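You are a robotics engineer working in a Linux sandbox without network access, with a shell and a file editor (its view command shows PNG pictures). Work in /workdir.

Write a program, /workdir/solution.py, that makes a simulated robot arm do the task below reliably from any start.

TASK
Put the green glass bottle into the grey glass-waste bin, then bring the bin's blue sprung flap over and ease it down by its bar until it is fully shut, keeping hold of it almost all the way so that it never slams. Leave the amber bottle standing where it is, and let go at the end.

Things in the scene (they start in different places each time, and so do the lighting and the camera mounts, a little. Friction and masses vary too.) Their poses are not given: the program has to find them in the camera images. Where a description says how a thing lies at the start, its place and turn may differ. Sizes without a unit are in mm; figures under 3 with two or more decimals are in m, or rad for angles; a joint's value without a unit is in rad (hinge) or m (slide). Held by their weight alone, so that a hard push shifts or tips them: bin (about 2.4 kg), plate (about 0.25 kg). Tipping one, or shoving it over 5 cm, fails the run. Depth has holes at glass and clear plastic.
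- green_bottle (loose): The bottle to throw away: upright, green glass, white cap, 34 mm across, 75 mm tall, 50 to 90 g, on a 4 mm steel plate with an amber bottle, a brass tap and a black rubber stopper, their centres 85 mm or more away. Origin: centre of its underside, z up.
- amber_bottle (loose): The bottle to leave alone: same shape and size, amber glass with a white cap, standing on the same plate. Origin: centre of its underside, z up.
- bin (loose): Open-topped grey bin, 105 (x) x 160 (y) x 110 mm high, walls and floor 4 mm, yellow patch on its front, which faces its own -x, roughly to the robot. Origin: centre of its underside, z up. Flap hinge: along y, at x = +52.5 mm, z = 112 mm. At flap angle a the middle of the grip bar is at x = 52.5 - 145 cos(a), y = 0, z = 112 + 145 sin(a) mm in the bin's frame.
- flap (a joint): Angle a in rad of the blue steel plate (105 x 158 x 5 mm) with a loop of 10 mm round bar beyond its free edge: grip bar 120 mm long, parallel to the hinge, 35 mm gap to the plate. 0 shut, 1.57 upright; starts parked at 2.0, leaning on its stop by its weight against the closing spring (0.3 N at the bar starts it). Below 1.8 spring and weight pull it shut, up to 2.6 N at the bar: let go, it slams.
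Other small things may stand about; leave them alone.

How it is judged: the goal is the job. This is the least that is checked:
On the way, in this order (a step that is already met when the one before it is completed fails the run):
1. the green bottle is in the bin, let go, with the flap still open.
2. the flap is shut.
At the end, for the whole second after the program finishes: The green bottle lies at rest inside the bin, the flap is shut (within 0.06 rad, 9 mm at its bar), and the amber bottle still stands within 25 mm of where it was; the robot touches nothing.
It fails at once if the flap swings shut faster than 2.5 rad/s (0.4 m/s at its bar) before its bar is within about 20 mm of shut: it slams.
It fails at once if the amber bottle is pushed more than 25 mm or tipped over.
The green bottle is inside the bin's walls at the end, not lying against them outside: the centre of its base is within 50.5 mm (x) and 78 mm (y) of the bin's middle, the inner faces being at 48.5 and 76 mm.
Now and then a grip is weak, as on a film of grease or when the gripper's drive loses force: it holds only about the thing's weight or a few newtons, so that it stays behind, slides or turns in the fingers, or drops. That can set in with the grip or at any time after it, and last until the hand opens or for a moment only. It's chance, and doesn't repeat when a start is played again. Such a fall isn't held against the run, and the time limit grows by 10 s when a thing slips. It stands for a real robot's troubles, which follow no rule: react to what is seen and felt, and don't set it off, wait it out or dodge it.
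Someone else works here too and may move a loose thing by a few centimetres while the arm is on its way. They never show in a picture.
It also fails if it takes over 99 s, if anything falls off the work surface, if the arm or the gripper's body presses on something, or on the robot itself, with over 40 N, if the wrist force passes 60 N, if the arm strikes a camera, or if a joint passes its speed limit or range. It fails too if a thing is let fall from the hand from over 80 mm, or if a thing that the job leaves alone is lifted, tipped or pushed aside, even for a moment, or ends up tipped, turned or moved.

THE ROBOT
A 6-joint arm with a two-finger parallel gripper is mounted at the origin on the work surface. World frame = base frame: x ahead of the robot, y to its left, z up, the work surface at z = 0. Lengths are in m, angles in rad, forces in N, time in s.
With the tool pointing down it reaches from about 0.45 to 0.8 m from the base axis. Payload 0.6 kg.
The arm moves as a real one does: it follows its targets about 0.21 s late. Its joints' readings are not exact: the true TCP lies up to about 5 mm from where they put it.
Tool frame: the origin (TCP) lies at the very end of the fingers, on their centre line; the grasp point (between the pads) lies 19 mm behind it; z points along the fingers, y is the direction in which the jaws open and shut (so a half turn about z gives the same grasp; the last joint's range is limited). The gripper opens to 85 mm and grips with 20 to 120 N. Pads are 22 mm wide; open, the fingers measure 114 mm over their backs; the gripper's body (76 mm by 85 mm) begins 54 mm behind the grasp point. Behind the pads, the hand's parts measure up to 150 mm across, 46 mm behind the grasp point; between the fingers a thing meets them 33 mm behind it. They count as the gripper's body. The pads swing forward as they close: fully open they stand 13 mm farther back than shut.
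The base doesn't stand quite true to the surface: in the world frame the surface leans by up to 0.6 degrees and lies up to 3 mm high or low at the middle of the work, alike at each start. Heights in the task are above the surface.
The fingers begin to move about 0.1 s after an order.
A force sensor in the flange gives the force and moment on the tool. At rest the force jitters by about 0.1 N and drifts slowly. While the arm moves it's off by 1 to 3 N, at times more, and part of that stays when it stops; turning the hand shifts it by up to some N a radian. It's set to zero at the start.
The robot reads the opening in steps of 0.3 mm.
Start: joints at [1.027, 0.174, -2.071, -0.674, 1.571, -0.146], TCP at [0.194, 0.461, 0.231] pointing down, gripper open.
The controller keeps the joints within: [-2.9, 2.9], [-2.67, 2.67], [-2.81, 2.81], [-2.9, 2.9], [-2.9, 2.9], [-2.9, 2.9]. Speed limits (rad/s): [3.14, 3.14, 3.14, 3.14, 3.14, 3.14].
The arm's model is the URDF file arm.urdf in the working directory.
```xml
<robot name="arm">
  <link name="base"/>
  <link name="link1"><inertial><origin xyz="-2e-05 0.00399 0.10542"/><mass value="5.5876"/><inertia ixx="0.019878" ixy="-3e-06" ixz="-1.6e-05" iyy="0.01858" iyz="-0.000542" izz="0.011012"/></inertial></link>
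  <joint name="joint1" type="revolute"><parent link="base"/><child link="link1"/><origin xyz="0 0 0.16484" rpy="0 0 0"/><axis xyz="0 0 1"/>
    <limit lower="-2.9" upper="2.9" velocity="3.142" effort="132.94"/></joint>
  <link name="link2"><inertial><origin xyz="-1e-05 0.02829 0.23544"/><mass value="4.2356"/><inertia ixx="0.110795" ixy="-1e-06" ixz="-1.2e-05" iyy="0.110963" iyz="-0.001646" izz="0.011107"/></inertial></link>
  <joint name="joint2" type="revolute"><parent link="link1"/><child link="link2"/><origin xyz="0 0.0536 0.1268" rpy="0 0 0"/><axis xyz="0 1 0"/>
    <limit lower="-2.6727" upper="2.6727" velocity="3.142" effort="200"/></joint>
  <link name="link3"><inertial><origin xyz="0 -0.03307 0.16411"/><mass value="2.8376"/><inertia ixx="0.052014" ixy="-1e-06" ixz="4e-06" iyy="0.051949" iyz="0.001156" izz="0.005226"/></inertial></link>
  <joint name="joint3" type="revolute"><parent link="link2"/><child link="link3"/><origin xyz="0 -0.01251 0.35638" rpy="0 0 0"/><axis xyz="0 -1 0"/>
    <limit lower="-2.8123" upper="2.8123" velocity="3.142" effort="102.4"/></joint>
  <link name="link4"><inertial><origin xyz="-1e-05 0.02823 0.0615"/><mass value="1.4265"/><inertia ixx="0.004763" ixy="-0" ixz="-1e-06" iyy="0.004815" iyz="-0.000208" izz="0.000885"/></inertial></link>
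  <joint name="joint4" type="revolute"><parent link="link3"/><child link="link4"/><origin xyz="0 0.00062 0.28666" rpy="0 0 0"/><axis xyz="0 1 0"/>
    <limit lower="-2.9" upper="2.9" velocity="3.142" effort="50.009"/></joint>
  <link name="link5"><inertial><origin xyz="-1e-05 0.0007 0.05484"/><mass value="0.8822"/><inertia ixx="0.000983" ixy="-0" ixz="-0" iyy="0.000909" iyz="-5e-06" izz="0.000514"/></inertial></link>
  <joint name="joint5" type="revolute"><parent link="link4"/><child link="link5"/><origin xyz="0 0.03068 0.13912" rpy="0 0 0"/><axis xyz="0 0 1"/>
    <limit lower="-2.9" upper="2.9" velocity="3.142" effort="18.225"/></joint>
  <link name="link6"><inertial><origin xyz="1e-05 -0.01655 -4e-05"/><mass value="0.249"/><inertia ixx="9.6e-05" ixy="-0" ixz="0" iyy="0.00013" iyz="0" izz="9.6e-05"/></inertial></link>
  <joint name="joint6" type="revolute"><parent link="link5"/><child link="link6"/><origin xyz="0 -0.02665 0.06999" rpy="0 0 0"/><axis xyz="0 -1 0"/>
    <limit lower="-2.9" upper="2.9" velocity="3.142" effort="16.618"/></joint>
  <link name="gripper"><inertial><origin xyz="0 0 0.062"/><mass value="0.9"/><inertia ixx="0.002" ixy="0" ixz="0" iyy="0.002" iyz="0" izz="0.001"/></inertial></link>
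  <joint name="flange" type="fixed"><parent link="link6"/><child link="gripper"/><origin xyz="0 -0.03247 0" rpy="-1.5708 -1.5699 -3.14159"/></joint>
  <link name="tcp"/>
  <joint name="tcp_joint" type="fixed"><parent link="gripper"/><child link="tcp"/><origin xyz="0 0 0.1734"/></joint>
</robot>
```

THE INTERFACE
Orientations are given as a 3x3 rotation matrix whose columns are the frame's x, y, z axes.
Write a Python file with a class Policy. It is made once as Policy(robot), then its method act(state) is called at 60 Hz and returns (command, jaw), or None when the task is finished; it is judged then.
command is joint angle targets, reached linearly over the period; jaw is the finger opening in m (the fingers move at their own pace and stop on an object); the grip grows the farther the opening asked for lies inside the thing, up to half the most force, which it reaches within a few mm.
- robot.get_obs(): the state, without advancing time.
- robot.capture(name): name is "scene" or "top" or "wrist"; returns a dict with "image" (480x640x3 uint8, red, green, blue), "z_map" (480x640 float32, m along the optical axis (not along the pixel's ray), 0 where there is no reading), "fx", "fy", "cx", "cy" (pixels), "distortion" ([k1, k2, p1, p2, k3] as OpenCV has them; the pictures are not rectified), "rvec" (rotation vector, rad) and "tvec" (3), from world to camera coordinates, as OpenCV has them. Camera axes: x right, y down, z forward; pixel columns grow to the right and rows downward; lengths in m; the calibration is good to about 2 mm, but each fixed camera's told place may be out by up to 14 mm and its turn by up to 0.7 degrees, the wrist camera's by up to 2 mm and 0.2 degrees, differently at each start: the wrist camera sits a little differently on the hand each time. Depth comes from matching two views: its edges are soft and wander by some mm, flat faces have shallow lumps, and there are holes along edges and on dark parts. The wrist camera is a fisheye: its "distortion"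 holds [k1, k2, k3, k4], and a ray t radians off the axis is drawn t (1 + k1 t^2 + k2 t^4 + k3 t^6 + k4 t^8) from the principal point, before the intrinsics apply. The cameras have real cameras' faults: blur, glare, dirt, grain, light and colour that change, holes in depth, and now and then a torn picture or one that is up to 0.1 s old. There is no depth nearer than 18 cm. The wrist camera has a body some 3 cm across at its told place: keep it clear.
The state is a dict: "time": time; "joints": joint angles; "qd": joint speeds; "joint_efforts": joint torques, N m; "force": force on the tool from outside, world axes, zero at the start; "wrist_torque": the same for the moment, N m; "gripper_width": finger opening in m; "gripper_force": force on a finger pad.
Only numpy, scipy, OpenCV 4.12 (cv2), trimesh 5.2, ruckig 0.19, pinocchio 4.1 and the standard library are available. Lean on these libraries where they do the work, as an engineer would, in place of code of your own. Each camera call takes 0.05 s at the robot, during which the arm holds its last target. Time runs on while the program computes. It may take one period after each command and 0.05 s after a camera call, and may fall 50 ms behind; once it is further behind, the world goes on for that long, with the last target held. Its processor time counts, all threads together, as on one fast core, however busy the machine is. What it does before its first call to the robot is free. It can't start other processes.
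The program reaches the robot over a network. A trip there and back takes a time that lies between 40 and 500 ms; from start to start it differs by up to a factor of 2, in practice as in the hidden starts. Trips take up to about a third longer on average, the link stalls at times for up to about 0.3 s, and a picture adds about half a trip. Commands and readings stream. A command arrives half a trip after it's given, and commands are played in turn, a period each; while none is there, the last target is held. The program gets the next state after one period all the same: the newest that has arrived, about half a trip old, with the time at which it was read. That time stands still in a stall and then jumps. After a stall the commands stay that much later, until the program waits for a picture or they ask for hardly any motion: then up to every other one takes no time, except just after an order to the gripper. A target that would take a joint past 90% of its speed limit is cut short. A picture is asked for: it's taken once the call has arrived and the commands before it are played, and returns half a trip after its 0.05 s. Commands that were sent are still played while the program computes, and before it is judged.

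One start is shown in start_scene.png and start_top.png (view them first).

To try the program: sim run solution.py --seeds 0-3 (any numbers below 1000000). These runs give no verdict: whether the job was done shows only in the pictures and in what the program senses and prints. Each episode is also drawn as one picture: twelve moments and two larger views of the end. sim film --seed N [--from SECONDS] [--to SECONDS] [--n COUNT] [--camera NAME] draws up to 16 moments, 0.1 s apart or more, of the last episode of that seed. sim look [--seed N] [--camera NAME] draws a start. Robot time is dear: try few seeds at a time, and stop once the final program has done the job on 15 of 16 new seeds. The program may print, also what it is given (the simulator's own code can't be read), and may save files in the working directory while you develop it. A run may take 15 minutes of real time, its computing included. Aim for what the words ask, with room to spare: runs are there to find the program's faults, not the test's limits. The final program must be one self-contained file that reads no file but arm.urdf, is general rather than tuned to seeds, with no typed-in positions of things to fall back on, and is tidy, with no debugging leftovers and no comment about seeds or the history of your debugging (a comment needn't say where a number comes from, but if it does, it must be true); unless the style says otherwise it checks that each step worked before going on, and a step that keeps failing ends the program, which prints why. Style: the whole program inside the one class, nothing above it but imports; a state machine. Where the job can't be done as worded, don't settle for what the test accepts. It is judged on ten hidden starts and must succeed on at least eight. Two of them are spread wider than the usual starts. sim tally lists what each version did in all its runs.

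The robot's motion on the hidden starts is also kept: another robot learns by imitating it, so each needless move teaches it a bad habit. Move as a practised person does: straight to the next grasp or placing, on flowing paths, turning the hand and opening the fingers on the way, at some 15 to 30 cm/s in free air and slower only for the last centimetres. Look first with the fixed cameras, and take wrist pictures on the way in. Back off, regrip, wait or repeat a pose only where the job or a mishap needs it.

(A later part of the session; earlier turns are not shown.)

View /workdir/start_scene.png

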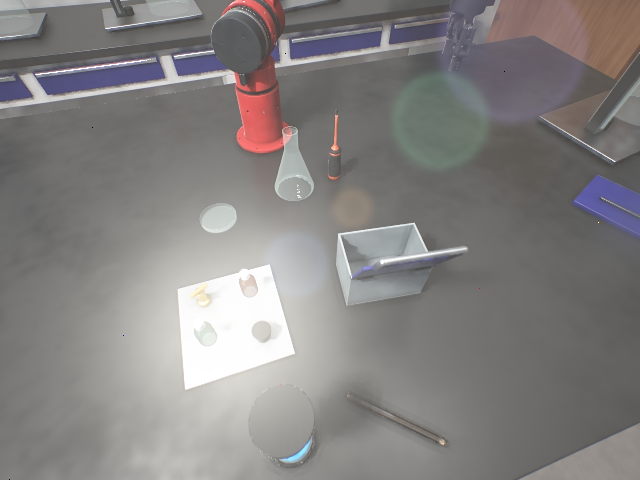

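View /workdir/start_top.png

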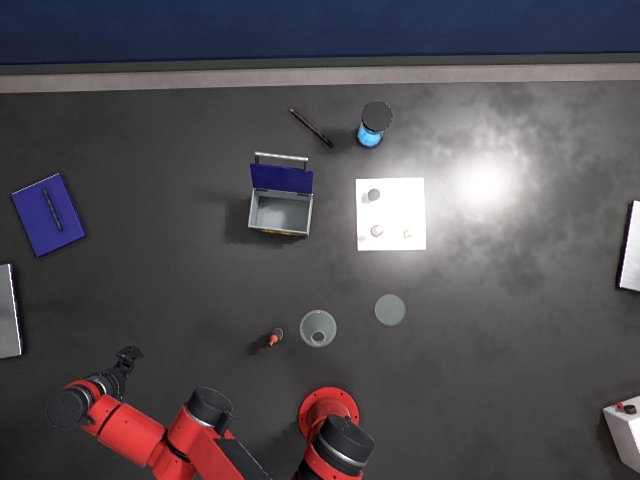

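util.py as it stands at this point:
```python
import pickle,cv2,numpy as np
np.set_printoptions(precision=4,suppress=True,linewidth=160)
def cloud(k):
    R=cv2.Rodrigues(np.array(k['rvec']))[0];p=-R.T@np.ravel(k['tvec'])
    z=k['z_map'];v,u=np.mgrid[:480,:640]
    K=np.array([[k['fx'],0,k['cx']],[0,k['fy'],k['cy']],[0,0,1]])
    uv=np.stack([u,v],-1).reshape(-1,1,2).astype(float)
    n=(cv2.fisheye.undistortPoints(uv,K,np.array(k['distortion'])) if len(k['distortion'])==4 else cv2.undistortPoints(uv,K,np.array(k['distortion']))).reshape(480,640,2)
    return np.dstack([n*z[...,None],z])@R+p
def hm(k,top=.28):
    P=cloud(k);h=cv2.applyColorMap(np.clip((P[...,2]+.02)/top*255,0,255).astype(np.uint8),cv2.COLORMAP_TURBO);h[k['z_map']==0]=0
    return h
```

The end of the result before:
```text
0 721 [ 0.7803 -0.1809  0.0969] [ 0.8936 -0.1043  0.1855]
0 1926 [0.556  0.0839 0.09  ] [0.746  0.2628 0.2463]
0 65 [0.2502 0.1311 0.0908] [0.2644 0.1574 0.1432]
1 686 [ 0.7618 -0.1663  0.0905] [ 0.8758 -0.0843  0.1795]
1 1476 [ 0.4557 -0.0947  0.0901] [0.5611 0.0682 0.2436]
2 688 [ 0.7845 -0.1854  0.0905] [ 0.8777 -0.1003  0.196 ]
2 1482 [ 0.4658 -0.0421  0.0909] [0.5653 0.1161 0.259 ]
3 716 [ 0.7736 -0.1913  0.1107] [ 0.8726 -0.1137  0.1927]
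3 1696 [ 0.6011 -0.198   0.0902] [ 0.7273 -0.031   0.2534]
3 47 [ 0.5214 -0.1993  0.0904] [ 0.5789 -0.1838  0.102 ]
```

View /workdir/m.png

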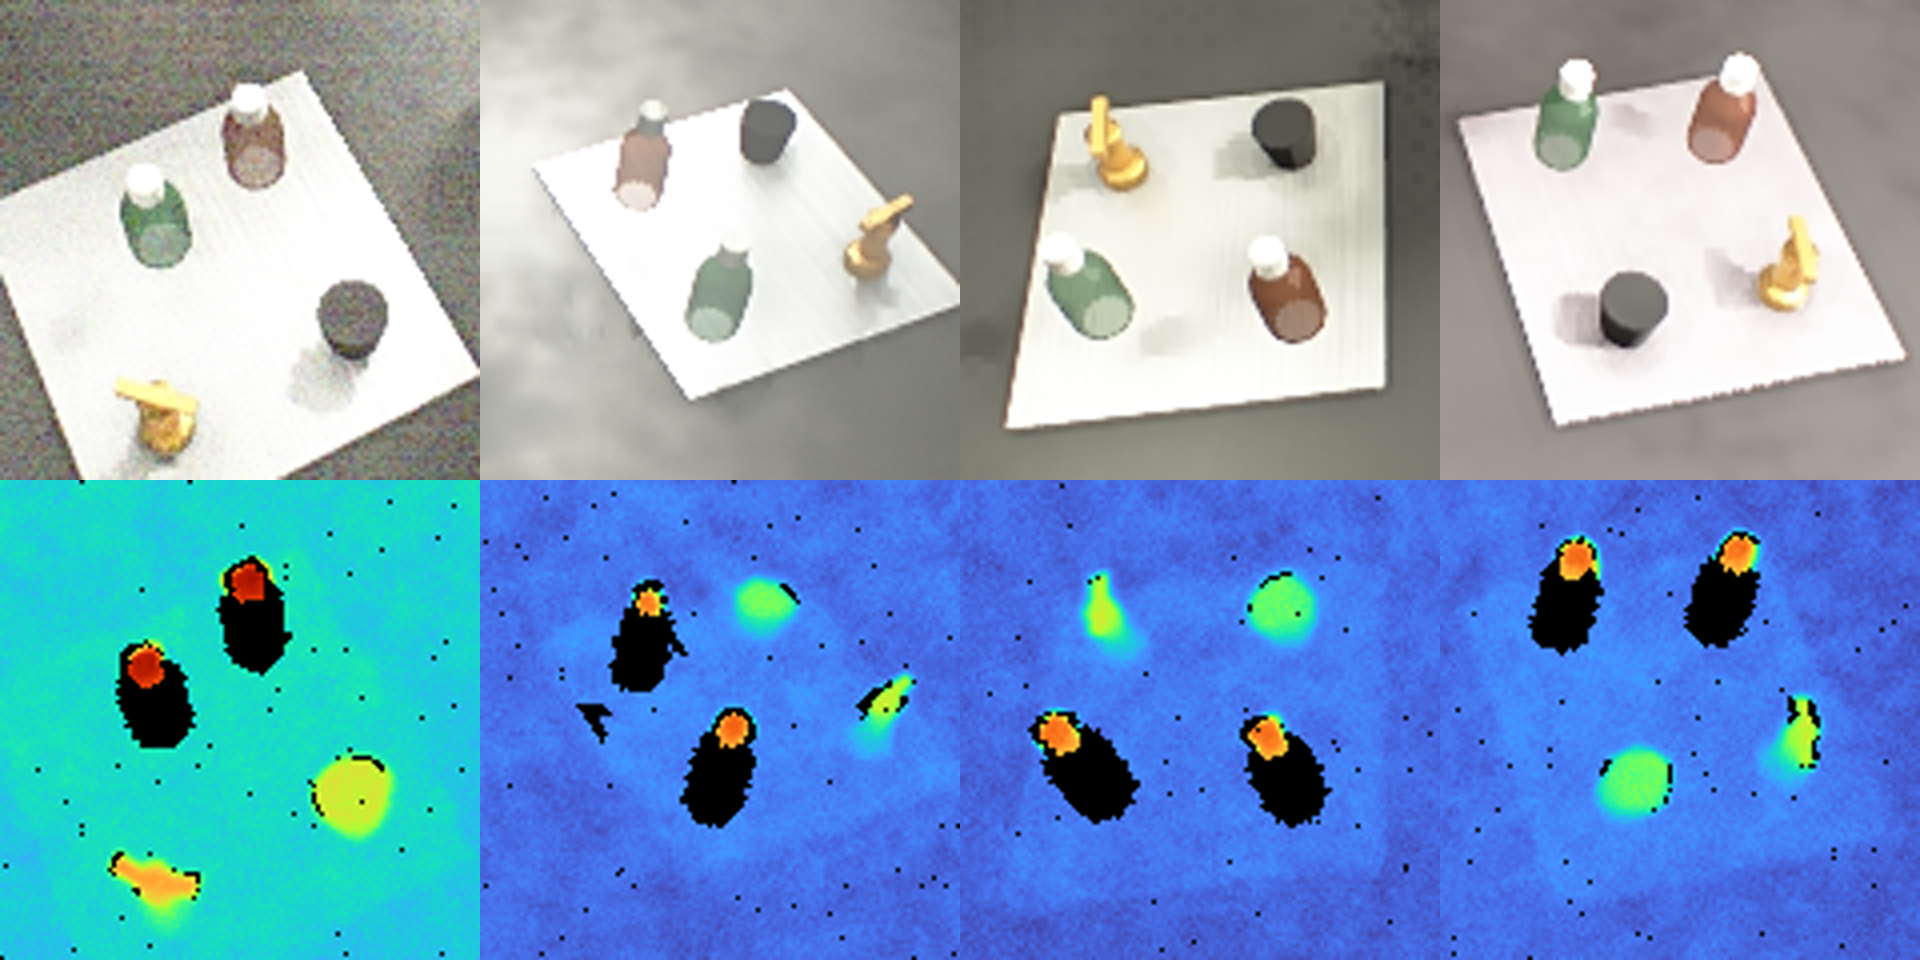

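```bash
cd /workdir; rm pics/*; for s in $(seq 4 19); do sim look --seed $s --camera top; done >/dev/null; python -c "
import cv2,numpy as np,glob
f=sorted(glob.glob('pics/look_*'),key=lambda s:int(s[10:-4]))
im=[cv2.imread(x)[70:430,100:560] for x in f]
cv2.imwrite('m.png',np.vstack([np.hstack(im[i:i+4]) for i in (0,4,8,12)]))"
```

View /workdir/m.png

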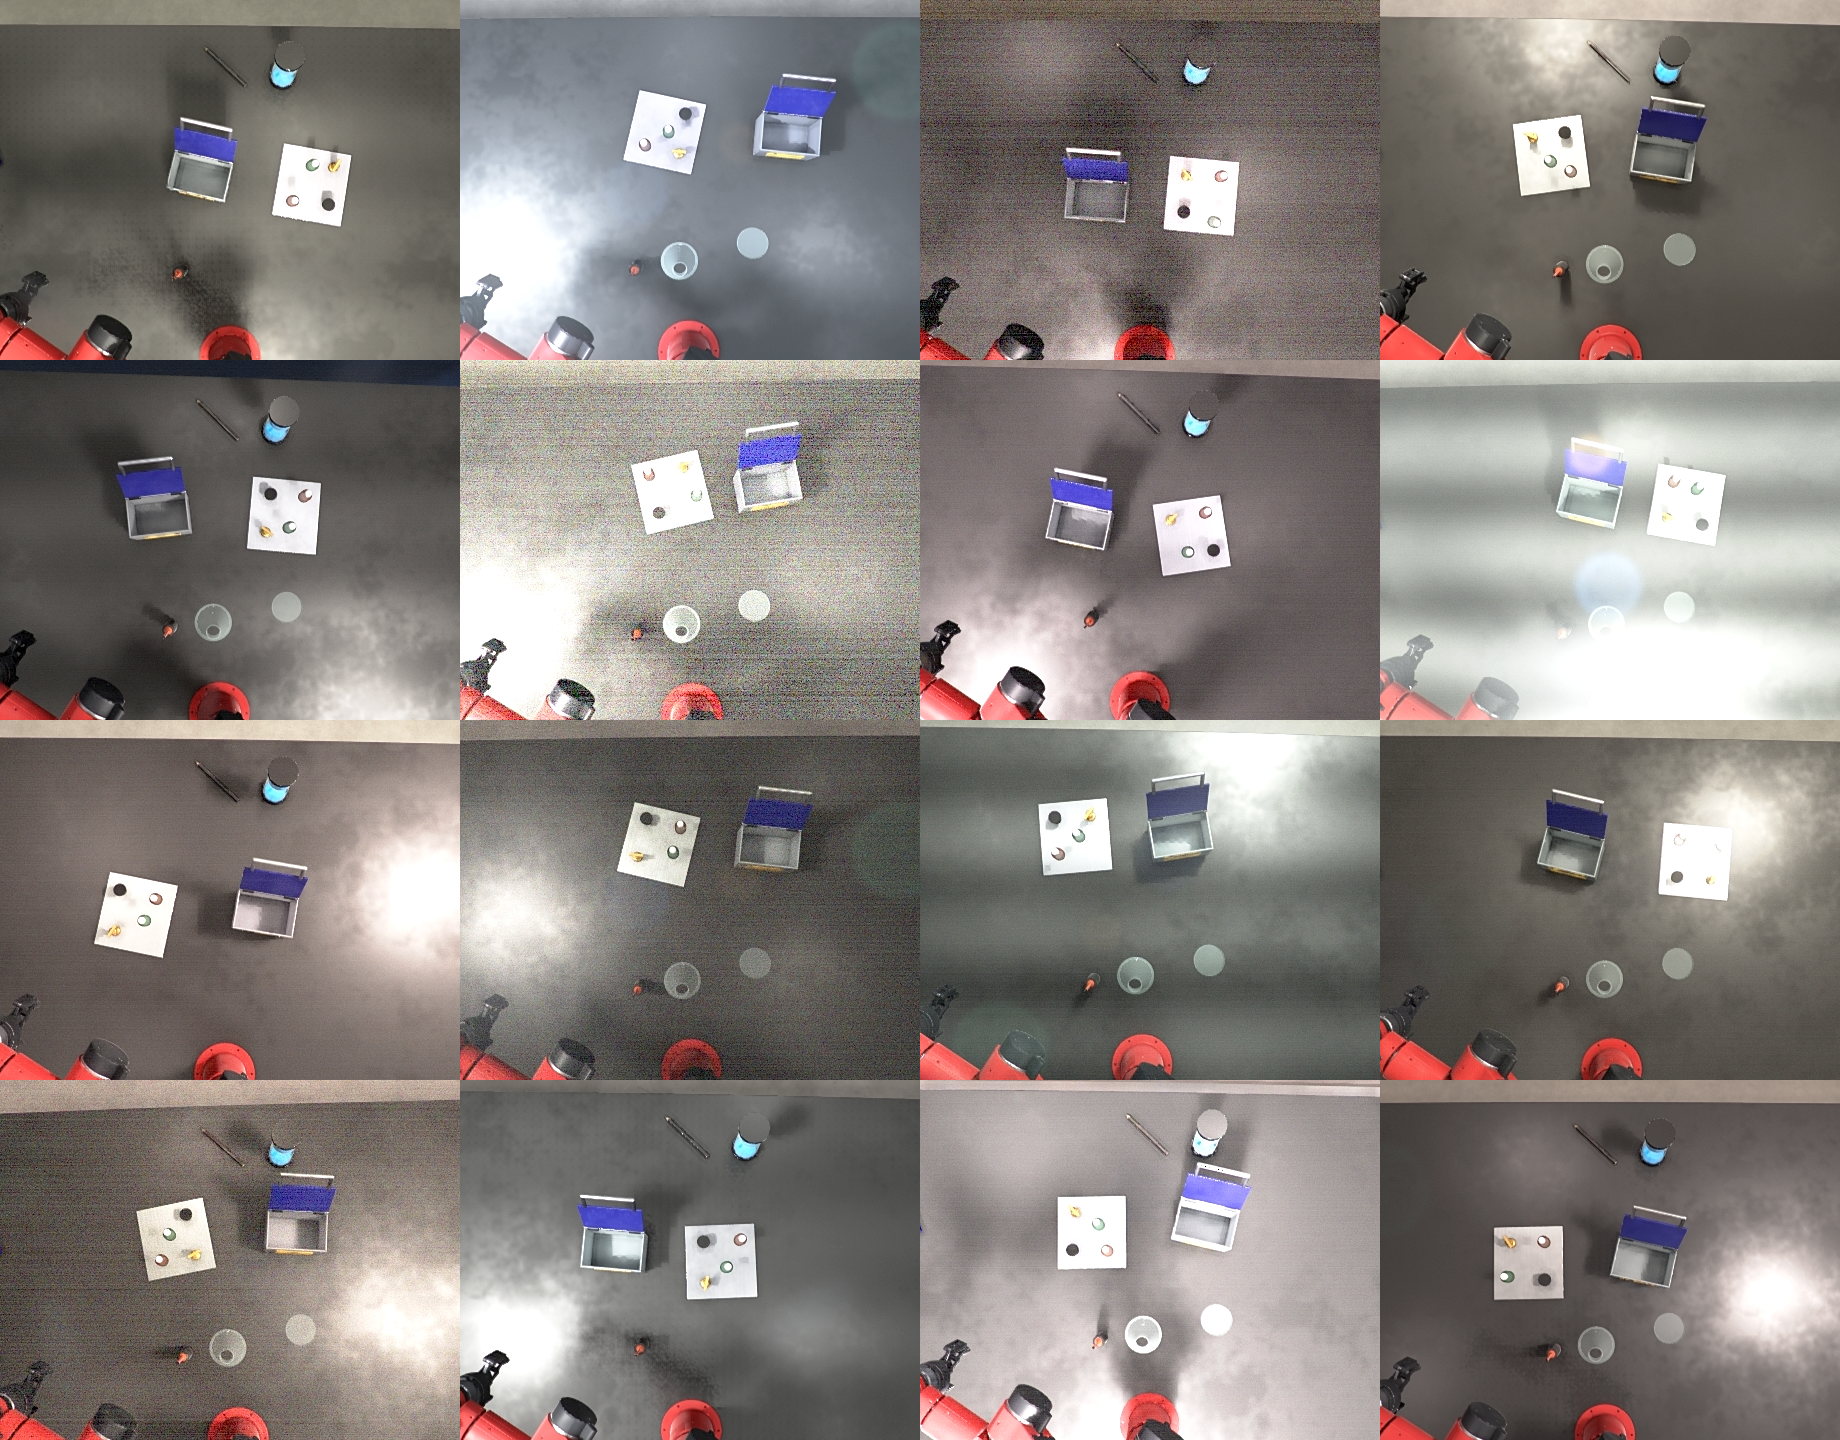

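```bash
cd /workdir; cat > solution.py <<'E'
from types import SimpleNamespace

import cv2
import numpy as np
import pinocchio as pin
import ruckig
from scipy.interpolate import BSpline
from scipy.spatial import cKDTree


class Policy:
    """Puts the green bottle into the bin, then eases the bin's flap shut by its bar.

    A state machine: `self.state` is the method that runs once the present motion is over.
    It checks the last step, starts the next motion and returns the following state.

        survey -> go_to_bottle -> pick -> grip_bottle -> carry -> lower -> release
               -> go_to_bar -> reach_bar -> grip_bar -> swing -> let_go -> withdraw -> verify

    A bottle that is missed or lost leads to `search`, a bar that is missed or lost to
    `back_off_bar`. A pose is [x, y, z, yaw, tilt_x, tilt_y] of the TCP: the tool points down
    with its x axis (the camera's side) at `yaw`, and is then tilted by that rotation vector.
    """

    DT = 1 / 60
    TRIES = 4

    # The things.
    PLATE_TOP = 0.004
    BOTTLE_RADIUS, BOTTLE_HEIGHT = 0.017, 0.075
    BIN_HALF, BIN_HEIGHT, WALL = np.array([0.0525, 0.080]), 0.110, 0.004
    HINGE = np.array([0.0525, 0.0, 0.112])
    BAR_RADIUS, PARKED, SHUT_WITHIN = 0.145, 2.0, 0.06

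    # The arm and the hand.
    JOINT_LIMITS = np.array([2.85, 2.6, 2.72, 2.85, 2.85, 2.85])
    EASY_ELBOW = (0.6, 2.58)
    MAX_JOINT_STEP = 2.6 / 60
    GRASP_DEPTH = 0.019
    JAW_FOR_BOTTLE, JAW_IN_BIN, JAW_ON_BAR, JAW_OFF_BAR = 0.062, 0.048, 0.0085, 0.026

    # Heights of the TCP.
    GRIP_HEIGHT = 0.033       # above the base of the standing bottle
    LOOK_HEIGHT = 0.122       # above the surface, keeping the cap in the depth camera's range
    CARRY_HEIGHT = 0.182      # above the surface, on arriving over the bin
    RELEASE_HEIGHT = 0.043    # above the surface, keeping the gripper's body over the rim

    FAST, NEAR, SLOW = 0.28, 0.16, 0.07
    MARGIN = 0.025

    def __init__(self, robot):
        self.model = pin.buildModelFromUrdf("arm.urdf")
        self.data = self.model.createData()
        self.tcp = self.model.getFrameId("tcp")
        self.bin_shape = {a: self.bin_surface(a) for a in (self.PARKED, 0.0)}
        self.robot = robot
        self.rays = {}
        self.tries = {}
        self.state = self.survey
        self.motion = None
        self.obs = self.q = self.pose = self.jaw = None
        self.bin = self.bottle = self.clutter = self.grasp = self.arc = None

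    def act(self, state):
        self.obs = state
        if self.q is None:
            self.q = np.array(state["joints"], float)
            self.pose = self.pose_of(self.q)
            self.jaw = 0.085
        while self.motion is None or next(self.motion, None) is None:
            self.motion = None
            if self.state is None:
                return None
            self.state = self.state()
        return self.q + self.droop(self.q), self.jaw

    # ------------------------------------------------------------------ states

    def survey(self):
        """Find the bin, the green bottle and all else with the fixed cameras."""
        views = [self.look("top"), self.look("scene")]
        self.bin = self.find_bin(views)
        self.bottle = self.find_green(views)
        if self.bin is None or self.bottle is None:
            return self.retry(self.survey, "the bin or the green bottle is not to be seen")
        self.clutter = self.find_clutter(views)
        return self.go_to_bottle

    def go_to_bottle(self):
        self.grasp = self.choose_grasp()
        if self.grasp is None:
            return self.give_up("the green bottle cannot be reached")
        above = self.backed(self.grasp, self.LOOK_HEIGHT - self.grasp[2])
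        path = self.route(above, self.JAW_FOR_BOTTLE)
        self.start(self.travel(path, self.FAST, jaw=self.JAW_FOR_BOTTLE), self.wait(0.12))
        return self.pick

    def pick(self):
        """Take a close look, since the bottle may have been moved, and reach down to it."""
        view = self.look("wrist")
        seen = self.find_green([view])
        if seen is None or seen.pose is None:
            return self.retry(self.search, "the green bottle is not under the hand")
        shift = np.linalg.norm(seen.at[:2] - self.bottle.at[:2])
        self.bottle = seen
        self.refresh_clutter(view)
        if shift > (0.06 if seen.pose == "standing" else 0.015):
            return self.retry(self.go_to_bottle, "the green bottle is elsewhere")
        self.grasp = self.choose_grasp(keep_turn=True)
        if self.grasp is None:
            return self.give_up("there is no room to grasp the green bottle")
        path = self.approach(self.grasp, 0.055)
        self.start(self.travel(path, self.NEAR, gently=0.02, guard=self.bump_guard()))
        return self.grip_bottle

    def grip_bottle(self):
        if self.interrupted:
            return self.retry(self.search, "the hand bumped into something by the bottle")
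        self.start(self.wait(0.05), self.close(0.0))
        return self.carry

    def carry(self):
        if abs(self.obs["gripper_width"] - 2 * self.BOTTLE_RADIUS) > 0.005:
            return self.retry(self.search, "the fingers did not close on the bottle")
        above = self.place_pose(self.CARRY_HEIGHT)
        if above is None:
            return self.give_up("the bin cannot be reached")
        path = self.route(above, 2 * self.BOTTLE_RADIUS, rise=0.03, laden=True)
        self.start(self.travel(path, self.FAST, guard=self.empty_handed), self.wait(0.12))
        return self.lower

    def lower(self):
        """See where the bin now is and how the bottle hangs, and lower it to the floor."""
        if self.interrupted or self.empty_handed():
            return self.retry(self.search, "the bottle slipped from the fingers")
        view = self.look("wrist")
        found = self.fit_bin([view], self.bin, self.PARKED)
        if found is None:
            return self.retry(self.lower, "the bin is not under the hand")
        self.bin = found
        goal = self.place_pose(self.RELEASE_HEIGHT + self.slid_down(view))
        if goal is None:
            return self.give_up("the bin cannot be reached")
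        path = self.approach(goal, self.pose[2] - goal[2] - 0.015)
        self.start(self.travel(path, self.NEAR, gently=0.02, guard=self.bump_guard()))
        return self.release

    def release(self):
        if self.interrupted and self.pose[2] > self.BIN_HEIGHT - 0.02:
            back = self.backed(self.pose, self.CARRY_HEIGHT - self.pose[2])
            self.start(self.travel(np.linspace(self.pose, back, 20), self.NEAR), self.wait(0.12))
            return self.retry(self.lower, "the bottle bumped into the bin")
        self.start(self.wait(0.05), self.open(self.JAW_IN_BIN))
        return self.go_to_bar

    def go_to_bar(self):
        self.arc = self.plan_arc()
        if self.arc is None:
            return self.give_up("the flap's bar cannot be reached")
        above = self.backed(self.arc[0], self.GRASP_DEPTH + 0.042)
        rise = max(self.BIN_HEIGHT + 0.01 - self.pose[2], 0.0)
        path = self.route(above, self.JAW_IN_BIN, rise=rise)
        self.start(self.travel(path, self.FAST, jaw=self.JAW_IN_BIN), self.wait(0.12))
        return self.reach_bar

    def reach_bar(self):
        """Check that the bottle is in the bin, locate the bar and straddle it."""
        view = self.look("wrist")
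        found = self.fit_bin([view], self.bin, self.PARKED)
        if found is None:
            return self.retry(self.reach_bar, "the open flap is not under the hand")
        self.bin = found
        seen = self.find_green([view])
        if seen is not None and not self.in_bin(seen.at):
            return self.retry(self.search, "the bottle is outside the bin")
        self.arc = self.plan_arc()
        if self.arc is None:
            return self.give_up("the flap's bar cannot be reached")
        path = self.approach(self.arc[0], 0.035)
        self.start(self.travel(path, self.NEAR, gently=0.015, guard=self.bump_guard()))
        return self.grip_bar

    def grip_bar(self):
        if self.interrupted:
            return self.retry(self.back_off_bar, "the hand bumped into the flap")
        self.start(self.close(self.JAW_ON_BAR))
        return self.swing

    def swing(self):
        if not self.holds_bar():
            return self.retry(self.back_off_bar, "the fingers did not close on the bar")
        self.start(self.travel(self.arc, self.NEAR, gently=0.03,
                               guard=lambda: not self.holds_bar()), self.wait(0.2))
        return self.let_go

    def let_go(self):
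        if self.interrupted:
            return self.retry(self.back_off_bar, "the bar slipped from the fingers")
        self.start(self.open(self.JAW_OFF_BAR))
        return self.withdraw

    def withdraw(self):
        self.start(self.travel(np.linspace(self.pose, self.backed(self.pose, 0.08), 20),
                               self.NEAR), self.wait(0.12))
        return self.verify

    def back_off_bar(self):
        self.start(self.open(self.JAW_OFF_BAR),
                   self.travel(np.linspace(self.pose, self.backed(self.pose, 0.07), 20),
                               self.NEAR), self.wait(0.12))
        return self.verify

    def verify(self):
        view = self.look("wrist")
        if self.flap_is_shut(view):
            print("Done: the green bottle is in the bin and the flap is shut.")
            return None
        found = self.fit_bin([view], self.bin, self.PARKED)
        if found is None:
            return self.retry(self.verify, "the flap is neither shut nor parked")
        self.bin = found
        return self.retry(self.go_to_bar, "the flap is still open")

    def search(self):
        """After a mishap with the bottle: open the hand and rise clear for a look."""
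        goal = self.backed(self.pose, max(self.LOOK_HEIGHT + 0.02 - self.pose[2], 0.0))
        self.start(self.open(self.JAW_FOR_BOTTLE),
                   self.travel(np.linspace(self.pose, goal, 20), self.NEAR), self.wait(0.2))
        return self.locate

    def locate(self):
        seen = self.find_green([self.look("wrist")])
        if seen is None:
            seen = self.find_green([self.look("top"), self.look("scene")])
        if seen is None:
            return self.retry(self.step_aside, "the green bottle is not to be seen")
        self.bottle = seen
        return self.go_to_bar if self.in_bin(seen.at) else self.go_to_bottle

    def step_aside(self):
        """Look from above the bin, which also takes the arm out of the fixed cameras' way."""
        goal = self.place_pose(0.24)
        if goal is None:
            return self.give_up("the bin cannot be reached")
        self.start(self.travel(self.route(goal, self.jaw), self.FAST), self.wait(0.12))
        return self.locate

    def retry(self, state, why):
        self.tries[why] = self.tries.get(why, 0) + 1
        if self.tries[why] >= self.TRIES:
            return self.give_up(why)
        print(f"Trying again: {why}.")
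        return state

    def give_up(self, why):
        print(f"Giving up: {why}.")
        return None

    # ------------------------------------------------------------------ feeling

    def empty_handed(self):
        return self.obs["gripper_width"] < 0.008

    def holds_bar(self):
        return 0.006 < self.obs["gripper_width"] < 0.016 and self.obs["gripper_force"] > 0.5

    def bump_guard(self):
        before = np.array(self.obs["force"])
        return lambda: np.linalg.norm(self.obs["force"] - before) > 12.0

    # ------------------------------------------------------------------ motions
    # Each is a generator that sets self.q and self.jaw and yields once per period.

    def start(self, *motions):
        self.interrupted = False
        self.motion = (True for motion in motions for _ in motion)

    def wait(self, seconds):
        yield from range(round(seconds / self.DT))

    def close(self, jaw):
        """Close the fingers until they are felt to press on something or have shut."""
        self.jaw = jaw
        widths = []
        for _ in self.wait(2.5):
            yield
            if not widths or self.obs["time"] > widths[-1][0]:
                widths.append((self.obs["time"], self.obs["gripper_width"]))
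            steady = len(widths) > 4 and abs(widths[-1][1] - widths[-5][1]) < 0.0005
            if steady and (self.obs["gripper_force"] > 4.0 or widths[-1][1] < jaw + 0.0005):
                return

    def open(self, jaw):
        self.jaw = jaw
        for _ in self.wait(2.0):
            yield
            if self.obs["gripper_width"] > jaw - 0.009 and self.obs["gripper_force"] < 2.0:
                return

    def travel(self, path, speed, gently=0.0, jaw=None, guard=None):
        """Follow a path of poses, slowly over its last `gently` metres.

        When `guard` fires the arm brakes along the path and `self.interrupted` is set.
        """
        steps = np.diff(path, axis=0) * [1, 1, 1, 0.14, 0.2, 0.2]
        lengths = np.linalg.norm(steps, axis=1) + 1e-9
        s = np.r_[0.0, np.cumsum(lengths)]
        bend = np.linalg.norm(np.diff(steps / lengths[:, None], axis=0), axis=1) / lengths[1:]
        limit = np.minimum(speed, np.sqrt(1.0 / (np.r_[0.0, bend, 0.0] + 1e-6))).clip(0.04)
        limit[s > s[-1] - gently] = self.SLOW
        limit = np.sqrt((limit ** 2 + 0.7 * abs(s[:, None] - s)).min(axis=1))

        timer = ruckig.Ruckig(1, self.DT)
        now, after = ruckig.InputParameter(1), ruckig.OutputParameter(1)
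        now.current_position, now.target_position = [0.0], [s[-1]]
        now.max_acceleration, now.max_jerk = [0.8], [6.0]
        if jaw is not None:
            self.jaw = jaw
        result = ruckig.Result.Working
        while result == ruckig.Result.Working:
            if guard and not self.interrupted and guard():
                self.interrupted = True
                now.control_interface = ruckig.ControlInterface.Velocity
                now.max_acceleration, now.max_jerk = [1.5], [20.0]
            now.max_velocity = [np.interp(now.current_position[0], s, limit)]
            result = timer.update(now, after)
            after.pass_to_input(now)
            self.pose = np.array([np.interp(after.new_position[0], s, c) for c in path.T])
            step = self.solve(self.pose, self.q)[0] - self.q
            self.q = self.q + step / max(abs(step).max() / self.MAX_JOINT_STEP, 1.0)
            yield

    # ------------------------------------------------------------------ kinematics

    @staticmethod
    def rotation(pose):
        c, s = np.cos(pose[3]), np.sin(pose[3])
        down = np.array([[c, s, 0.0], [s, -c, 0.0], [0.0, 0.0, -1.0]])
        return pin.exp3(np.array([pose[4], pose[5], 0.0])) @ down

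    @staticmethod
    def make_pose(position, yaw, tilt=0.0, towards=0.0):
        """The pose whose fingers point `tilt` off the vertical, to the heading `towards`."""
        return np.r_[position, yaw, tilt * np.sin(towards), -tilt * np.cos(towards)]

    def backed(self, pose, distance):
        """The pose drawn back along the fingers."""
        return np.r_[pose[:3] - distance * self.rotation(pose)[:, 2], pose[3:]]

    def pose_of(self, q):
        pin.framesForwardKinematics(self.model, self.data, q)
        frame = self.data.oMf[self.tcp]
        x, _, z = frame.rotation.T
        return np.r_[frame.translation, np.arctan2(x[1], x[0]), z[1], -z[0]]

    def solve(self, pose, seed=None):
        """Joint angles for a pose, and whether they reach it within the joints' range."""
        if seed is None:
            heading = np.arctan2(pose[1], pose[0]) - 0.13
            seed = np.array([heading, 0.4, -2.0, -0.83, np.pi / 2, heading - pose[3]])
        goal = pin.SE3(self.rotation(pose), pose[:3].copy())
        q = seed
        for _ in range(15):
            pin.framesForwardKinematics(self.model, self.data, q)
            error = pin.log6(self.data.oMf[self.tcp].actInv(goal)).vector
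            if error @ error < 1e-9:
                return q, bool((abs(q) <= self.JOINT_LIMITS).all() and q[2] < -0.3)
            jacobian = pin.computeFrameJacobian(self.model, self.data, q, self.tcp)
            step = np.linalg.solve(jacobian.T @ jacobian + 1e-6 * np.eye(6), jacobian.T @ error)
            q = q + step / max(abs(step).max() / 0.5, 1.0)
        return seed, False

    def at_ease(self, pose):
        q, reached = self.solve(pose)
        return reached and self.EASY_ELBOW[0] < -q[2] < self.EASY_ELBOW[1]

    def droop(self, q):
        return 0.0

    # ------------------------------------------------------------------ planning

    def hand_spheres(self, jaw, laden):
        """Spheres (x, y, z, radius) in the tool frame that cover the hand and what it holds."""
        half = jaw / 2
        finger = [(0, half + 0.006, -0.012, 0.011), (0, half + 0.006, -0.028, 0.012),
                  (0, half + 0.016, -0.048, 0.018), (0, half / 2 + 0.036, -0.068, 0.019),
                  (0, 0.047, -0.092, 0.021), (0.019, 0.021, -0.093, 0.021),
                  (-0.019, 0.021, -0.093, 0.021)]
        spheres = finger + [(x, -y, z, r) for x, y, z, r in finger]
        spheres += [(0, 0, -0.125, 0.044), (0, 0, -0.18, 0.045), (0.082, 0.016, -0.142, 0.025)]
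        if laden and self.bottle.pose == "lying":
            spheres += [(x, 0, -0.012, 0.019) for x in (-0.024, 0.0, 0.024)]
        elif laden:
            spheres += [(0, 0, z, 0.019) for z in (-0.005, 0.02, 0.04)]
        return np.array(spheres)

    def obstacles(self, with_bottle=False):
        points = [self.clutter, self.bin.rotation.dot(self.bin_shape[self.PARKED][0][::3].T).T
                  + self.bin.translation]
        if with_bottle:
            points.append(self.bottle.at + np.outer([-0.02, 0.0, 0.02, 0.04], [0, 0, 1]))
        return cKDTree(np.vstack(points), balanced_tree=False)

    def clearance(self, poses, hand, obstacles):
        """Per pose, the gap between the robot and the nearest obstacle; -1 if out of reach."""
        centres, reachable, q = [], [], None
        for pose in poses:
            q, reached = self.solve(pose, q)
            forearm = np.linspace(self.data.oMi[4].translation,
                                  self.backed(pose, 0.2325)[:3], 5)
            centres.append(np.vstack([hand[:, :3] @ self.rotation(pose).T + pose[:3], forearm]))
            reachable.append(reached)
        distance = obstacles.query(np.array(centres), distance_upper_bound=0.09)[0]
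        gaps = (distance - np.r_[hand[:, 3], [0.052] * 5]).min(axis=1)
        return np.where(reachable, np.minimum(gaps, 0.035), -1.0)

    @staticmethod
    def spline(poses):
        """A smooth path with these control poses, swung about the base rather than past it."""
        points = np.array(poses)
        x, y = points[:, :2].T
        points[:, 0], points[:, 1] = np.arctan2(y, x), np.hypot(x, y)
        knots = np.r_[[0.0] * 3, np.linspace(0, 1, len(points) - 2), [1.0] * 3]
        path = BSpline(knots, points, 3)(np.linspace(0, 1, 80))
        heading, radius = path[:, :2].T
        path[:, 0], path[:, 1] = radius * np.cos(heading), radius * np.sin(heading)
        return path

    def route(self, goal, jaw, rise=0.0, laden=False):
        """The lowest clear arch to the goal, leaving along the fingers for `rise` metres."""
        hand, obstacles = self.hand_spheres(jaw, laden), self.obstacles()
        first = self.backed(self.pose, rise)
        lead = np.linspace(self.pose, first, 12)[:-1] if rise else np.empty((0, 6))
        best, best_lack = None, np.inf
        for height in np.arange(max(goal[2], first[2]) + 0.02, 0.52, 0.035):
            up, over = first.copy(), goal.copy()
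            up[2] = over[2] = height
            if not rise and height < first[2] + 0.06 and first[2] > 0.2:
                up[[0, 1, 3, 4, 5]] += 0.25 * (goal - first)[[0, 1, 3, 4, 5]]
                up[2] = over[2] = height - 0.02
            arch = self.spline([first, up, over, goal])
            probe = arch[np.linspace(0, len(arch) - 1, 24).astype(int)]
            gaps = self.clearance(probe, hand, obstacles)
            wanted = np.minimum(*[gaps[i] - 0.004 + 0.1 * np.linalg.norm(
                probe[:, :3] - probe[i, :3], axis=1) for i in (0, -1)])
            lack = (np.minimum(wanted, self.MARGIN) - gaps).max()
            if lack < best_lack - 0.002:
                best, best_lack = arch, lack
            if best_lack <= 0.002:
                break
        return np.vstack([lead, best])

    def approach(self, goal, straight):
        """A path that lines up with the goal and then runs `straight` metres along the fingers."""
        gate = self.backed(goal, straight)
        spare = max(self.pose[2] - gate[2], 0.003)
        early = 0.7 * self.pose + 0.3 * self.backed(gate, 0.4 * spare)
        bend = self.spline([self.pose, early, self.backed(gate, 0.6 * spare), gate])
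        return np.vstack([bend[:-1:3], np.linspace(gate, goal, 20)])

    def choose_grasp(self, keep_turn=False):
        """The grasp on the bottle with room around it and little turning of the hand."""
        bottle, over_bin = self.bottle, self.place_pose(self.CARRY_HEIGHT)
        if over_bin is None:
            return None
        if bottle.pose == "lying":
            position = np.r_[bottle.at[:2], bottle.ground + 0.004]
            yaws = bottle.heading + np.pi * np.arange(-2, 3)
        else:
            position = np.r_[bottle.at[:2], bottle.ground + self.GRIP_HEIGHT]
            yaws = (self.pose[3] if keep_turn else over_bin[3]) + 0.3 * np.arange(-14, 15)
        turning = abs(yaws - over_bin[3]) + (2.0 if keep_turn else 0.6) * abs(yaws - self.pose[3])
        options = sorted((0.002 * turn + 0.04 * abs(tilt), yaw, tilt)
                         for turn, yaw in zip(turning, yaws) for tilt in (0.0, -0.2, 0.2))
        hand, obstacles = self.hand_spheres(self.JAW_FOR_BOTTLE, False), self.obstacles()
        best, best_cost, best_gap = None, np.inf, 0.0
        for effort, yaw, tilt in options:
            if effort >= best_cost:
                break
            pose = self.make_pose(position, yaw, tilt, yaw)
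            gap = self.clearance([pose, self.backed(pose, 0.04)], hand, obstacles).min()
            cost = effort + max(self.MARGIN - gap, 0.0) + (0.0 if self.at_ease(pose) else 0.01)
            if cost < best_cost:
                best, best_cost, best_gap = pose, cost, gap
        return best if best_gap > -0.006 else None

    def bin_heading(self):
        return np.arctan2(self.bin.rotation[1, 0], self.bin.rotation[0, 0])

    def place_pose(self, height):
        """Over the bin's middle, jaws along its length, the camera away from the flap."""
        position, heading = self.bin.act(np.array([-0.003, 0.0, height])), self.bin_heading()
        options = []
        for tilt in (0.0, -0.1):
            for side in (-1, 1):
                for skew in np.arange(0.0, 0.45, 0.05):
                    pose = self.make_pose(position, heading + side * (np.pi - skew), tilt, heading)
                    q, reached = self.solve(pose)
                    if reached and abs(q[5]) < self.JOINT_LIMITS[5] - 0.02:
                        options.append((skew + 0.1 * abs(pose[3] - self.pose[3]), side, pose))
                        break
            if options:
                return min(options)[2]
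        return None

    def plan_arc(self):
        """The poses that take the bar from parked to shut.

        The bar turns between the pads; the hand turns with it as far as the arm's reach allows.
        """
        heading = self.bin_heading()
        yaw = heading + np.copysign(np.pi / 2, self.pose[3] - heading)

        def hold(angle, tilt):
            bar = self.HINGE + self.BAR_RADIUS * np.array([-np.cos(angle), 0.0, np.sin(angle)])
            pose = self.make_pose(self.bin.act(bar), yaw, tilt, heading)
            return self.backed(pose, -self.GRASP_DEPTH)

        first = next((t for t in np.arange(-0.25, 0.2, 0.05)
                      if self.at_ease(self.backed(hold(self.PARKED, t), 0.06))), 0.2)
        last = next((t for t in np.arange(0.2, -0.3, -0.025) if self.at_ease(hold(0.0, t))), -0.3)
        arc = np.array([hold(angle, tilt) for angle, tilt in
                        np.linspace((self.PARKED, first), (0.015, last), 80)])
        return arc if all(self.solve(pose)[1] for pose in arc[::-13]) else None

    # ------------------------------------------------------------------ seeing

    def look(self, name):
        """A picture with each pixel's ray and point in the world, and the surface's plane."""
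        shot = self.robot.capture(name)
        if name not in self.rays:
            matrix = np.array([[shot["fx"], 0, shot["cx"]], [0, shot["fy"], shot["cy"]], [0, 0, 1]])
            pixels = np.mgrid[:640, :480].T.reshape(-1, 1, 2).astype(np.float32)
            lens = cv2.fisheye if name == "wrist" else cv2
            flat = lens.undistortPoints(pixels, matrix, np.array(shot["distortion"], float))
            flat = flat.reshape(480, 640, 2)
            flat[np.linalg.norm(flat, axis=2) > 3.0] = 0.0
            self.rays[name] = np.dstack([flat, np.ones((480, 640), np.float32)])
        turn = cv2.Rodrigues(np.array(shot["rvec"], float))[0].T
        eye = -turn @ np.ravel(shot["tvec"])
        depth = shot["z_map"]
        usable = self.rays[name][..., :2].any(axis=2)
        valid = usable & (depth > 0)

        sample = (self.rays[name][::6, ::6] * depth[::6, ::6, None])[valid[::6, ::6]] @ turn.T + eye
        sample = sample[self.in_work_area(sample)]
        basis = np.c_[sample[:, :2], np.ones(len(sample))]
        low = sample[abs(sample[:, 2]) < 0.04, 2]
        plane = np.array([0.0, 0.0, np.median(low) if len(low) else 0.0])
        for band in (0.015, 0.008, 0.004, 0.0025):
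            near = abs(sample[:, 2] - basis @ plane) < band
            if near.sum() > 100:
                plane = np.linalg.lstsq(basis[near], sample[near, 2], rcond=None)[0]
        lean = pin.exp3(np.array([plane[1], -plane[0], 0.0]))
        if name != "wrist":
            # A fixed camera's told pose is rough: set it true to the surface.
            eye = np.r_[eye[:2], eye[2] - plane @ np.r_[eye[:2], 1.0]]
            turn, lean, plane = lean.T @ turn, np.eye(3), np.zeros(3)
        rays = cv2.transform(self.rays[name], turn)
        points = rays * depth[..., None] + eye.astype(np.float32)
        height = cv2.transform(points, np.array([[-plane[0], -plane[1], 1.0, -plane[2]]]))
        return SimpleNamespace(name=name, image=shot["image"], eye=eye, rays=rays, points=points,
                               height=height, valid=valid, hole=usable & (depth <= 0),
                               plane=plane, lean=lean, focal=shot["fx"])

    @staticmethod
    def in_work_area(points):
        x, y = points[..., 0], points[..., 1]
        return (x > 0.18) & (x < 0.9) & (abs(y) < 0.55)

    @staticmethod
    def cast(view, rays, height):
        """Where rays meet the level `height` above the surface."""
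        normal = np.r_[-view.plane[:2], 1.0]
        reach = (view.plane[2] + height - normal @ view.eye) / (rays @ normal)
        return view.eye + rays * reach[..., None]

    def glass_blobs(self, view):
        """Bottle-sized holes in the depth, each with its place, its tint and how it rests."""
        size = 5 if view.name == "wrist" else 3
        kernel = cv2.getStructuringElement(cv2.MORPH_ELLIPSE, (size, size))
        holes = cv2.morphologyEx(view.hole.astype(np.uint8), cv2.MORPH_OPEN, kernel)
        count, labels, boxes, _ = cv2.connectedComponentsWithStats(holes, connectivity=4)
        for label in range(1, count):
            left, top, wide, tall, area = boxes[label]
            if not 25 < area < 6000:
                continue
            pad = 4 * size
            box = np.s_[max(top - pad, 0):top + tall + pad, max(left - pad, 0):left + wide + pad]
            blob = labels[box] == label
            rays = view.rays[box][blob]
            if rays[:, 2].max() > -0.3:
                continue
            middle = self.cast(view, rays.mean(axis=0), 0.025)
            across = np.sqrt(area) * np.linalg.norm(middle - view.eye) / view.focal
            if not (self.in_work_area(middle) and 0.018 < across < 0.062):
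                continue
            outside = cv2.distanceTransform((~blob).astype(np.uint8), cv2.DIST_L2, 3)
            ring = (outside > 1.5 * size) & (outside < 4 * size)
            image = view.image[box]
            shade = np.log((image[blob].mean(axis=0) + 5) / (image[ring].mean(axis=0) + 5))
            found = SimpleNamespace(at=middle, green=shade[1] - shade[0], pose=None, across=across,
                                    shade=shade, ground=self.PLATE_TOP, heading=0.0)
            if view.name == "wrist":
                self.measure_bottle(found, view, box, blob, outside)
            yield found

    def measure_bottle(self, found, view, box, blob, outside):
        """From close by: a standing bottle is located by its cap, a lying one by its outline."""
        height, points, valid = view.height[box], view.points[box], view.valid[box]
        around = valid & (outside > 6) & (height < 0.009)
        if around.sum() < 30:
            return
        ground = float(np.median(height[around]))
        cap = valid & (abs(height - ground - self.BOTTLE_HEIGHT + 0.002) < 0.008)
        cap &= np.linalg.norm(points[..., :2] - found.at[:2], axis=2) < 0.025
        if cap.sum() > 25:
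            level = np.percentile(height[cap], 65)
            cap &= height > level - 0.004
            top = self.cast(view, view.rays[box][cap], level).mean(axis=0)
            found.pose = "standing"
            found.at = np.r_[top[:2], top[2] - level + ground + 0.025]
            found.ground = top[2] - level + ground
            found.level, found.n = level - ground, cap.sum()
            return
        outline = self.cast(view, view.rays[box][blob], ground + self.BOTTLE_RADIUS)
        spread, axes = np.linalg.eigh(np.cov(outline[:, :2].T))
        if spread[1] < 1.6 * spread[0]:
            return
        middle, axis = outline.mean(axis=0), axes[:, 1]
        offset = points[..., :2] - middle[:2]
        along, aside = offset @ axis, offset @ [-axis[1], axis[0]]
        cap = valid & (height > ground + 0.012) & (height < ground + 0.032)
        cap &= (abs(aside) < 0.01) & (abs(along) > 0.025) & (abs(along) < 0.05)
        if cap.sum() > 10:
            middle[:2] += 0.007 * np.sign(np.median(along[cap])) * axis
        found.pose, found.at, found.heading = "lying", middle, np.arctan2(axis[1], axis[0])
        found.ground = middle[2] - self.BOTTLE_RADIUS

    def find_green(self, views):
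        """The piece of glass that looks greenest, all the views taken together."""
        blobs = [blob for view in views for blob in self.glass_blobs(view)]
        best, best_score = None, 0.03
        for blob in blobs:
            same = [b for b in blobs if np.linalg.norm(b.at[:2] - blob.at[:2]) < 0.04]
            score = sum(b.green for b in same)
            if score > best_score and blob.green > 0:
                best, best_score = blob, score
        return best

    def bin_surface(self, angle):
        """Points on the bin and its flap, with their outward normals, in the bin's frame."""
        def box(low, high):
            for axis in range(3):
                for side, level in ((-1, low[axis]), (1, high[axis])):
                    ticks = [np.linspace(a, b, 2 * int((b - a) / 0.004 + 0.9) + 1)[1::2]
                             for a, b in zip(low, high)]
                    ticks[axis] = [level]
                    points = np.stack(np.meshgrid(*ticks), axis=-1).reshape(-1, 3)
                    yield np.c_[points, np.tile(side * np.eye(3)[axis], (len(points), 1))]

        (x, y), z, w = self.BIN_HALF, self.BIN_HEIGHT, self.WALL
        walls = np.vstack([face for low, high in (
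            ((-x, -y, 0), (w - x, y, z)), ((x - w, -y, 0), (x, y, z)),
            ((-x, -y, 0), (x, w - y, z)), ((-x, y - w, 0), (x, y, z))) for face in box(low, high)])
        bar = [(0.005 * np.cos(t) - self.BAR_RADIUS, along, 0.005 * np.sin(t), np.cos(t), 0, np.sin(t))
               for along in np.arange(-0.06, 0.061, 0.004) for t in np.arange(12) * np.pi / 6]
        flap = np.vstack([*box((-0.105, -0.079, -0.0025), (0, 0.079, 0.0025)), bar])
        swing = pin.exp3(np.array([0.0, angle, 0.0]))
        return (np.vstack([walls[:, :3], flap[:, :3] @ swing.T + self.HINGE]),
                np.vstack([walls[:, 3:], flap[:, 3:] @ swing.T]))

    def find_bin(self, views):
        """Find the parked flap, a wide slope above the rim's height, and fit the bin to it."""
        for view in views:
            band = view.valid & (view.height > 0.125) & (view.height < 0.205)
            band &= self.in_work_area(view.points)
            count, labels, boxes, _ = cv2.connectedComponentsWithStats(band.astype(np.uint8))
            for label in np.flatnonzero(boxes[1:, 4] > 120) + 1:
                points = view.points[labels == label].astype(float)
                spread, axes = np.linalg.eigh(np.cov(points[:, :2].T))
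                if not 0.032 < np.sqrt(spread[1]) < 0.06:
                    continue
                ahead = axes[:, 0] * np.sign(axes[0, 0])
                middle = points.mean(axis=0)
                behind = self.HINGE[0] - (middle[2] - self.HINGE[2]) / np.tan(self.PARKED)
                guess = pin.SE3(pin.rpy.rpyToMatrix(0.0, 0.0, np.arctan2(ahead[1], ahead[0])),
                                np.r_[middle[:2] - behind * ahead, 0.0])
                found = self.fit_bin([view], guess, self.PARKED)
                if found is not None:
                    return found
        return None

    def fit_bin(self, views, guess, angle):
        """The bin's pose on the surface by point-to-plane ICP, or None if it fits badly."""
        view = views[0]
        stride = np.s_[::3, ::3] if view.name == "wrist" else np.s_[:, :]
        points, height = view.points[stride], view.height[stride]
        points = points[view.valid[stride] & (height > 0.02) & (height < 0.27)].astype(float)
        local = (points - guess.translation) @ guess.rotation
        points = points[(abs(local[:, 0] - 0.03) < 0.14) & (abs(local[:, 1]) < 0.13)]
        if len(points) < 150:
            return None
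        points = points[::len(points) // 900 + 1]
        shape, normals = self.bin_shape[angle]
        facing = ((guess.actInv(view.eye) - shape) * normals).sum(axis=1) > 0
        shape, normals = shape[facing], normals[facing]
        tree = cKDTree(shape, balanced_tree=False)

        place = guess.translation[:2].copy()
        heading = np.arctan2(guess.rotation[1, 0], guess.rotation[0, 0])
        for scale in np.geomspace(0.03, 0.002, 16):
            pose = pin.SE3(view.lean @ pin.rpy.rpyToMatrix(0.0, 0.0, heading),
                           np.r_[place, view.plane @ np.r_[place, 1.0]])
            local = (points - pose.translation) @ pose.rotation
            distance, nearest = tree.query(local)
            gap = local - shape[nearest]
            across = np.where((distance > 0.005)[:, None], gap / (distance[:, None] + 1e-9),
                              normals[nearest])
            weight = 1 / (1 + (distance / (scale + 0.002)) ** 2)
            rows = np.c_[across[:, :2], local[:, 0] * across[:, 1] - local[:, 1] * across[:, 0]]
            step = np.linalg.lstsq(rows * weight[:, None], (gap * across).sum(axis=1) * weight,
                                   rcond=1e-3)[0]
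            place += pose.rotation[:2, :2] @ step[:2]
            heading += step[2]
        self.fit_info = (np.mean(distance < 0.006), np.median(abs((gap * across).sum(axis=1))), len(points))
        return pose if np.mean(distance < 0.006) > 0.6 else None

    def in_bin(self, point):
        return bool((abs(self.bin.actInv(np.array(point, float))[:2]) < self.BIN_HALF).all())

    def standing_points(self, view):
        """Points above the surface that are neither the bin, the green bottle nor the robot."""
        points = view.points[view.valid & (view.height > 0.018) & (view.height < 0.215)]
        points = points[self.in_work_area(points)].astype(float)
        points = points[np.unique((points // 0.006) @ [1e6, 1e3, 1], return_index=True)[1]]
        local = (points - self.bin.translation) @ self.bin.rotation
        on_bin = (abs(local[:, 1]) < 0.105) & (local[:, 0] > -0.075) & (local[:, 0] < 0.135)
        on_bottle = np.linalg.norm(points[:, :2] - self.bottle.at[:2], axis=1) < (
            0.05 if self.bottle.pose == "lying" else 0.035)
        on_hand = np.linalg.norm(points - self.backed(self.pose, 0.08)[:3], axis=1) < 0.1
        points = points[~(on_bin | on_bottle | on_hand)]
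        # Glass gives no depth: stand a bottle's outline wherever other glass is seen.
        ring = [(self.BOTTLE_RADIUS * np.cos(t), self.BOTTLE_RADIUS * np.sin(t), z)
                for t in np.arange(8) * np.pi / 4 for z in (-0.005, 0.01, 0.025)]
        others = [blob.at + ring for blob in self.glass_blobs(view) if blob.green < -0.03
                  and np.linalg.norm(blob.at[:2] - self.bottle.at[:2]) > 0.03]
        return np.vstack([points, *others])

    def find_clutter(self, views):
        return np.vstack([self.standing_points(view) for view in views])

    def refresh_clutter(self, view):
        def close_by(points):
            return np.linalg.norm(points[:, :2] - self.bottle.at[:2], axis=1) < 0.07

        fresh = self.standing_points(view)
        fresh = fresh[np.linalg.norm(fresh[:, :2] - self.bottle.at[:2], axis=1) < 0.2]
        self.clutter = np.vstack([self.clutter[~close_by(self.clutter)], fresh])

    def slid_down(self, view):
        return 0.0 if self.obs["gripper_width"] > 0.03 else 0.03

    def flap_is_shut(self, view):
        points = view.points[::2, ::2][view.valid[::2, ::2]].astype(float)
        x, y, z = ((points - self.bin.translation) @ self.bin.rotation - self.HINGE).T
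        lid = (x > -0.095) & (x < -0.04) & (abs(y) < 0.06)
        if lid.sum() < 50:
            return False
        self.lid = np.median(np.arctan2(z[lid] - 0.0025, -x[lid]))
        return abs(self.lid) < self.SHUT_WITHIN
E
cat > off.py <<'E'
from util import *
import time,sys
from solution import Policy
class R:
    def capture(s,n): return s.d[n]
r=R()
for s in range(4):
    r.d=pickle.load(open(f'data/s{s}.pkl','rb'))
    p=Policy(r);p.obs=r.d['st'];p.q=np.array(p.obs['joints']);p.pose=p.pose_of(p.q)
    t=time.process_time();n=p.survey();print('survey',time.process_time()-t,n.__name__,p.bin.translation,p.bin_heading(),p.fit_info,p.bottle.at,len(p.clutter))
    for c in ('top','scene','wrist'):
        t=time.process_time();v=p.look(c);t=time.process_time()-t
        b=p.fit_bin([v],p.bin,2.0);print(c,round(t,3),v.plane,None if b is None else (b.translation,np.arctan2(b.rotation[1,0],b.rotation[0,0])),p.fit_info)
        for b in p.glass_blobs(v): print('   ',b.at,round(b.across,3),b.shade,b.pose)
    t=time.process_time();p.go_to_bottle();print('plan',time.process_time()-t,p.grasp)
    qs=[];ps=[]
    for _ in p.motion: qs.append(p.q);ps.append(p.pose)
    print(len(qs)/60,abs(np.diff(qs,axis=0)).max(0)*60,np.max(ps,0)[2],p.q)
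E
python off.py
```

```text
survey 0.17591154200000014 go_to_bottle [0.5951 0.181  0.    ] -0.2451505312820055 (np.float64(0.8042253521126761), np.float64(0.0018401314681877104), 710) [ 0.8325 -0.1344  0.025 ] 1314
top 0.01 [0. 0. 0.] (array([0.5951, 0.181 , 0.    ]), np.float64(-0.24515053119375438)) (np.float64(0.8042253521126761), np.float64(0.0018401314678373052), 710)
    [ 0.8325 -0.1344  0.025 ] 0.062 [0.3321 0.7017 0.8001] None
    [0.7709 0.2639 0.025 ] 0.028 [ 0.0558  0.0568 -0.0088] None
    [0.7593 0.2288 0.025 ] 0.028 [0.2727 0.2579 0.0233] None
    [0.7454 0.1386 0.025 ] 0.027 [0.3687 0.3519 0.0839] None
    [ 0.6784 -0.4466  0.025 ] 0.022 [-0.0046  0.0021 -0.0015] None
    [ 0.5612 -0.1047  0.025 ] 0.029 [-0.491  -0.3896 -0.4617] None
    [0.5534 0.1952 0.025 ] 0.023 [0.2804 0.2722 0.2428] None
    [ 0.5358 -0.0412  0.025 ] 0.027 [-0.3658 -0.4531 -0.4754] None
    [0.5414 0.1282 0.025 ] 0.022 [0.1756 0.1893 0.2055] None
scene 0.012 [0. 0. 0.] (array([0.5779, 0.1708, 0.    ]), np.float64(-0.24634178753838246)) (np.float64(0.9409547738693468), np.float64(0.001212286373751023), 796)
    [0.2626 0.1289 0.025 ] 0.019 [-0.5691 -0.5477 -0.5981] None
    [0.5538 0.1594 0.025 ] 0.027 [-0.034  -0.0266  0.0022] None
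    [ 0.5213 -0.0515  0.025 ] 0.037 [-0.2484 -0.3861 -0.4532] None
    [ 0.548 -0.115  0.025] 0.036 [-0.5519 -0.4147 -0.5524] None
    [ 0.7826 -0.2012  0.025 ] 0.052 [0.0419 0.0468 0.0395] None
    [ 0.7436 -0.4966  0.025 ] 0.02 [ 0.0447 -0.0128 -0.0005] None
wrist 0.042 [-0.0115 -0.0054  0.0067] (array([ 0.5686,  0.1735, -0.0008]), np.float64(-0.2415824930381299)) (np.float64(0.9314565483476133), np.float64(0.0015633997312372928), 817)
    [ 0.513  -0.0475  0.0267] 0.044 [ 0.0809 -0.0768 -0.1403] standing
Giving up: the green bottle cannot be reached.
plan 0.05276830999999982 None
Traceback (most recent call last):
  File "/workdir/off.py", line 17, in <module>
    for _ in p.motion: qs.append(p.q);ps.append(p.pose)
             ^^^^^^^^
TypeError: 'NoneType' object is not iterable
```

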